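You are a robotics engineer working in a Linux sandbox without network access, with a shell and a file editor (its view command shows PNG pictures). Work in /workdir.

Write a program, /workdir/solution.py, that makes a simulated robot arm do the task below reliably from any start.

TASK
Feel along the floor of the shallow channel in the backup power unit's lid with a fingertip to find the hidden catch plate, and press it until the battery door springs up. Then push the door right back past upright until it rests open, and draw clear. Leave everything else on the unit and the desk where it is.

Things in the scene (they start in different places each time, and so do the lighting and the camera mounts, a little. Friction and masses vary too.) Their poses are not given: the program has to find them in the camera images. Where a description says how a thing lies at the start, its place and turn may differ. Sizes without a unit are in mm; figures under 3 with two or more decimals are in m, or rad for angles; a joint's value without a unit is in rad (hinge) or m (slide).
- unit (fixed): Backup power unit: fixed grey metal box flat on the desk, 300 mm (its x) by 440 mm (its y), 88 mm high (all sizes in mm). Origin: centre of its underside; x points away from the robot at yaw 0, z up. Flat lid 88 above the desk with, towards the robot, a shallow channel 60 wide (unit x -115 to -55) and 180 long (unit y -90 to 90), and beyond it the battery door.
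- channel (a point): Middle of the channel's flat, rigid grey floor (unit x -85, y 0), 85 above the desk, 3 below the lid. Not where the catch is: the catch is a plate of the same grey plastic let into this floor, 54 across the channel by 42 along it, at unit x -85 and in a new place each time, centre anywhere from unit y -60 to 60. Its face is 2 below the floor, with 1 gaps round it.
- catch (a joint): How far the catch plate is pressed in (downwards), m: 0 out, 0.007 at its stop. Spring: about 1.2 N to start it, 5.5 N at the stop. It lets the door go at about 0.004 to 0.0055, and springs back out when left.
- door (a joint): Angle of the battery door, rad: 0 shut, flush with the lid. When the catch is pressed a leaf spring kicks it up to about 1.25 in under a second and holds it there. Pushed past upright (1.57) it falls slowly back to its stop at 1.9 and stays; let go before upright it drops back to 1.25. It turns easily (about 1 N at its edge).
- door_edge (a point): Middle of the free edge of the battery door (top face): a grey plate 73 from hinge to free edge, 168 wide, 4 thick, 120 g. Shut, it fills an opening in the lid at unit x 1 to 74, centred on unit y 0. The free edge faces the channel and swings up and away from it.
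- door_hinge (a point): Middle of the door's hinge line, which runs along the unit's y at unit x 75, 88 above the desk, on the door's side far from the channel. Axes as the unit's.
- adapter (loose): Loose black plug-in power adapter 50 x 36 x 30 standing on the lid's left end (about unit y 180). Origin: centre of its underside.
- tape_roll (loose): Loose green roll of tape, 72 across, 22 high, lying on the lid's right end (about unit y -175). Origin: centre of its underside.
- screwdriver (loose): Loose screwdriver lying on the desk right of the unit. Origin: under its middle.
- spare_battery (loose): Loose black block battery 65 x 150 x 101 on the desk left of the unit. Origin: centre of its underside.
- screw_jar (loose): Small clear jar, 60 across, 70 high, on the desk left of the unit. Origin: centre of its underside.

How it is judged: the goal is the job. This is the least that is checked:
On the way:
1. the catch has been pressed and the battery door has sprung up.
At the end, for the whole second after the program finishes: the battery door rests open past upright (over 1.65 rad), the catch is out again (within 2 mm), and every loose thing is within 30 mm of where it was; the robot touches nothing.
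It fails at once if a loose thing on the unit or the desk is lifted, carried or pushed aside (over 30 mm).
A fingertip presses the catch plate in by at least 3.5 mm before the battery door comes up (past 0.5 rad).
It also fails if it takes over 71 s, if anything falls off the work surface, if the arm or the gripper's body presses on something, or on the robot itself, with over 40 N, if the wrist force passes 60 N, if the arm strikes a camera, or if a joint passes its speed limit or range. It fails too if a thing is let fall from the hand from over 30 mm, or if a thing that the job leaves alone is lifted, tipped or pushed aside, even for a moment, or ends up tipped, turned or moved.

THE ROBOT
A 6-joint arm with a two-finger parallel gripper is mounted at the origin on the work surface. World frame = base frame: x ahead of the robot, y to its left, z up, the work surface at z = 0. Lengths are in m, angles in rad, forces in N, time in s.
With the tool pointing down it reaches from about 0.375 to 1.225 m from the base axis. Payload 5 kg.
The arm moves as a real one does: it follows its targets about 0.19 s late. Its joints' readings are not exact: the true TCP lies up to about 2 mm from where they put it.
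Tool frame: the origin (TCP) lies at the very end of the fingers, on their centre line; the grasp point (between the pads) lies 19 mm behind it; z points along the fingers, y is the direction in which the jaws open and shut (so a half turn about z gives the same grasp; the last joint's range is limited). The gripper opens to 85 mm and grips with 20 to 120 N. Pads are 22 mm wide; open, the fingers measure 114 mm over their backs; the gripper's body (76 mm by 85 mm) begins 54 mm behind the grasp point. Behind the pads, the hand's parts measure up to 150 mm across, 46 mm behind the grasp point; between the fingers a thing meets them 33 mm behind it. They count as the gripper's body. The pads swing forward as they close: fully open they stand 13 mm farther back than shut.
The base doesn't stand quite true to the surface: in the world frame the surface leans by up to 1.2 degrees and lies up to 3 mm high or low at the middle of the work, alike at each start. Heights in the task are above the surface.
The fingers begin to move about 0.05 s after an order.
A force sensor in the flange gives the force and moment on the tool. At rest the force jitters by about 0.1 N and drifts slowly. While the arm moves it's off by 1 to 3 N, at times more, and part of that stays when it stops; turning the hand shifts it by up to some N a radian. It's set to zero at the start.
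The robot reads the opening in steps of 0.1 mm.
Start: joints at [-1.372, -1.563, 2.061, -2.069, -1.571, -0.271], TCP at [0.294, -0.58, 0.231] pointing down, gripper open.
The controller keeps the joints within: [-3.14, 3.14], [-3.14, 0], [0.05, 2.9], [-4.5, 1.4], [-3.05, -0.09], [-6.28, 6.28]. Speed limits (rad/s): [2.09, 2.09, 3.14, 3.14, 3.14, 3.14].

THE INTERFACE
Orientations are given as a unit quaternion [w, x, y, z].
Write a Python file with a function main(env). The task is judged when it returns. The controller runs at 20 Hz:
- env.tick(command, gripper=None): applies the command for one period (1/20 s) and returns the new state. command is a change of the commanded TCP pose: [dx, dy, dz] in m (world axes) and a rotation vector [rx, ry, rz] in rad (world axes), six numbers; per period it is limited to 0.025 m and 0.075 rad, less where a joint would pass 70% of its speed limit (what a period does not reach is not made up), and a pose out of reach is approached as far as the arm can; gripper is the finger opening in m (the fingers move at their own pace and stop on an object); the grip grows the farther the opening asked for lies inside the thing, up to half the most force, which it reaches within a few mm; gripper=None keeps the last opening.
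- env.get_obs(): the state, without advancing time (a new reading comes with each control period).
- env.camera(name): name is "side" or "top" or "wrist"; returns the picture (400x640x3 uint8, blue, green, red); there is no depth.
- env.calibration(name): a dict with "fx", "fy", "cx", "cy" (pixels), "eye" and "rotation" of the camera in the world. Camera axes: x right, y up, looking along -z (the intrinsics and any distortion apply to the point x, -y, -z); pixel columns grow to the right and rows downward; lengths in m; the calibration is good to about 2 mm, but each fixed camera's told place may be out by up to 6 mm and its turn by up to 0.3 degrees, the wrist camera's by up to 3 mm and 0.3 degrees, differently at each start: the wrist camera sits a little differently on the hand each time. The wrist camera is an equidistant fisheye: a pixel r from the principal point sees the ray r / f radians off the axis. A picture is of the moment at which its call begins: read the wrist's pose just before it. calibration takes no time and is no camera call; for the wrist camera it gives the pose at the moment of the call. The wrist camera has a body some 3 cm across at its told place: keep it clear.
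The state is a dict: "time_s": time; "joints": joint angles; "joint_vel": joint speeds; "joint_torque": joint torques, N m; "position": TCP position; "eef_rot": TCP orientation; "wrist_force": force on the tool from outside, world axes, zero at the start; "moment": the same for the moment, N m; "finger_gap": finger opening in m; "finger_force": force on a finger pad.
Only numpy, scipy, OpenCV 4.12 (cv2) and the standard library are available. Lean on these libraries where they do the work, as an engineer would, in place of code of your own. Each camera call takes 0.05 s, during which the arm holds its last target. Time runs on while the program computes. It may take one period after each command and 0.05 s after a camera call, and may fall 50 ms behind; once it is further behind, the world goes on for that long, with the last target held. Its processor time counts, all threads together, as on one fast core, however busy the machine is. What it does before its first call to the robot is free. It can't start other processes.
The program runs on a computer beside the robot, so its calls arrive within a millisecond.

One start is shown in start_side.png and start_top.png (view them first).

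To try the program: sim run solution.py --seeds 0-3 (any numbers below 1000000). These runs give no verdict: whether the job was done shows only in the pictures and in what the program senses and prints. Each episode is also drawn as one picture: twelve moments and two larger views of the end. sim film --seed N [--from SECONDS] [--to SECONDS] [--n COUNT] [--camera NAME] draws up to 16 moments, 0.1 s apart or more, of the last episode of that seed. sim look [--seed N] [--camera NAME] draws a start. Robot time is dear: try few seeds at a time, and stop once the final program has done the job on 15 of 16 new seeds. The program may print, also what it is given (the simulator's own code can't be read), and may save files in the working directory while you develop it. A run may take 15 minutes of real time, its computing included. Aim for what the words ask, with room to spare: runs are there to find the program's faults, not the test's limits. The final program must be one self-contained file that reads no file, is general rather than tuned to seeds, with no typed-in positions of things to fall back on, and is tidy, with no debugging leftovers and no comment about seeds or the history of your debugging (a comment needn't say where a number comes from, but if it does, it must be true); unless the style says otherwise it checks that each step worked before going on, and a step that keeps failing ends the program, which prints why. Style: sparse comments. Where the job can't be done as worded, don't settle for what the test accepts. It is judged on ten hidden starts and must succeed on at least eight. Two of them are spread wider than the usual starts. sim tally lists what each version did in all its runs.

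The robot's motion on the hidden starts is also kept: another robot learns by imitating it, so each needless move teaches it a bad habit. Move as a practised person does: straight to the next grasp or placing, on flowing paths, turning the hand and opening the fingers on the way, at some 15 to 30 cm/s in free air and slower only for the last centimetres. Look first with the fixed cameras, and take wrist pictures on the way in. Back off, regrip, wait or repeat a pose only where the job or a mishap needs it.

View /workdir/start_side.png

View /workdir/start_top.png

```bash
cd /workdir; ls -la; sim --help; sim run --help; sim look --help; sim film --help
```

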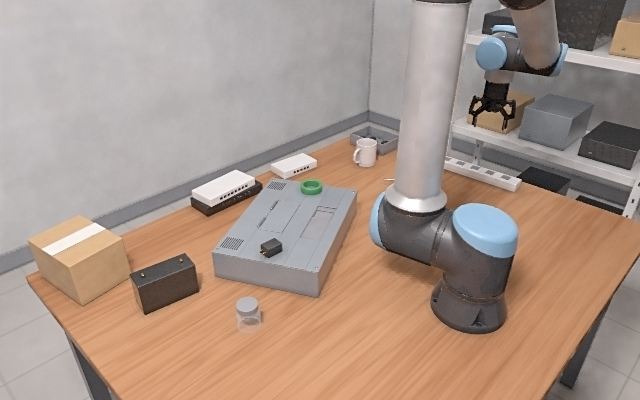

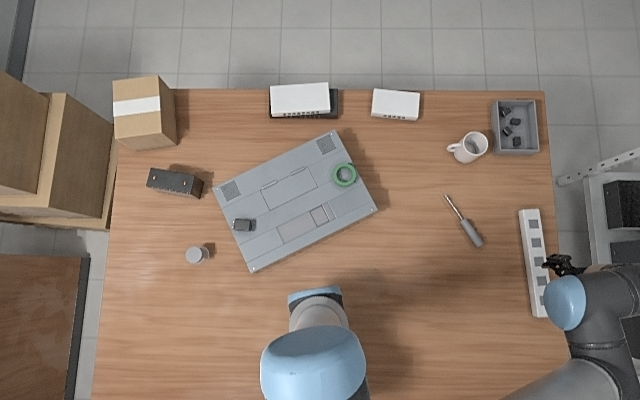

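```text
total 664
drwxr-xr-x  3 agent agent   4096 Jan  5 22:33 .
drwxr-xr-x 23 root  root    4096 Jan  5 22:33 ..
drwxr-xr-x  2 agent agent   4096 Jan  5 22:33 pics
-rw-r--r--  1 agent agent 329797 Jan  1  1970 start_side.png
-rw-r--r--  1 agent agent 332995 Jan  1  1970 start_top.png
usage: sim [-h] {run,look,film,tally} ...

positional arguments:
  {run,look,film,tally}

options:
  -h, --help            show this help message and exit
usage: sim run [-h] [--seeds SEEDS] [--film] program

positional arguments:
  program

options:
  -h, --help     show this help message and exit
  --seeds SEEDS
  --film
usage: sim look [-h] [--seed SEED] [--camera CAMERA]

options:
  -h, --help       show this help message and exit
  --seed SEED
  --camera CAMERA
usage: sim film [-h] [--seed SEED] [--from START] [--to STOP] [--n N]
                [--camera CAMERA]

options:
  -h, --help       show this help message and exit
  --seed SEED
  --from START
  --to STOP
  --n N
  --camera CAMERA
```

```bash
cd /workdir; for s in 1 2 3 4 5 6; do sim look --seed $s --camera top; done; sim look --seed 1 --camera wrist; ls pics; nproc; python3 -c "import matplotlib"
mkdir -p dev; cat > dev/grab.py <<'E'
import numpy as np, cv2, pickle, time
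def main(env):
    d={'obs':env.get_obs()}
    for c in ('top','side','wrist'):
        d[c]=(env.calibration(c),env.camera(c))
        print(c,d[c][0])
    print(d['obs'])
    pickle.dump(d,open('/workdir/dev/g_%d.pkl'%(time.time()*1000),'wb'))
E
sim run dev/grab.py --seeds 0-0; ls dev
```

```text
picture: /workdir/pics/look_1.png
picture: /workdir/pics/look_2.png
picture: /workdir/pics/look_3.png
picture: /workdir/pics/look_4.png
picture: /workdir/pics/look_5.png
picture: /workdir/pics/look_6.png
picture: /workdir/pics/look_7.png
look_1.png
look_2.png
look_3.png
look_4.png
look_5.png
look_6.png
look_7.png
4
seed 0: ran (1.45 s)
  peaks (forces smoothed over 0.04 s; joint_speed as a share of its limit): {'wrist_N': 0.03, 'joint_speed': 0.0}
  printed:
    top {'fx': 370.2090340163695, 'fy': 370.2090340163695, 'cx': 316.5738245463081, 'cy': 202.97458913214666, 'eye': array([0.30007621, 0.01001285, 1.19711801]), 'rotation': array([-0.70071595, -0.07335351,  0.06370147,  0.70679455])}
    side {'fx': 481.2290776801203, 'fy': 481.2290776801203, 'cx': 319.3358937706855, 'cy': 207.548971965567, 'eye': array([-0.35811955,  0.9003902 ,  0.83779139]), 'rotation': array([-0.3335242 , -0.18782123,  0.44883571,  0.80748455])}
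    wrist {'fx': 348.5825613187494, 'fy': 348.5825613187494, 'cx': 322.6038372515828, 'cy': 199.59228820039635, 'eye': array([ 0.34061668, -0.64664284,  0.37261917]), 'rotation': array([-0.22945502,  0.03713303, -0.15458368,  0.96024758])}
    {'time_s': 0.0, 'joints': array([-1.37200193, -1.56330095,  2.06120382, -2.06879925, -1.57079993,
           -0.27100523]), 'joint_vel': array([ 0.00146311, -0.00093708, -0.00373226, -0.00118405, -0.00282004,
           -0.0002917 ]), 'joint_torque': array([-9.95176521e-01, -4.08827912e+01, -4.17656736e+01, -4.14941079e+00,
           -2.82535930e-02,  3.27811997e-03]), 'position': array([ 0.29425787, -0.57959896,  0.23134428]), 'eef_rot': array([ 3.78558192e-05,  8.52263934e-01, -5.23112019e-01,  3.27524401e-05]), 'wrist_force': array([0., 0., 0.]), 'moment': array([-5.34848325e-05, -7.52548680e-04,  4.55224523e-04]), 'finger_force': 0.0, 'finger_gap': 0.08544600000000001}
1 run
g_1799188480519.pkl
grab.py
Traceback (most recent call last):
  File "<string>", line 1, in <module>
    import matplotlib
ModuleNotFoundError: No module named 'matplotlib'
```

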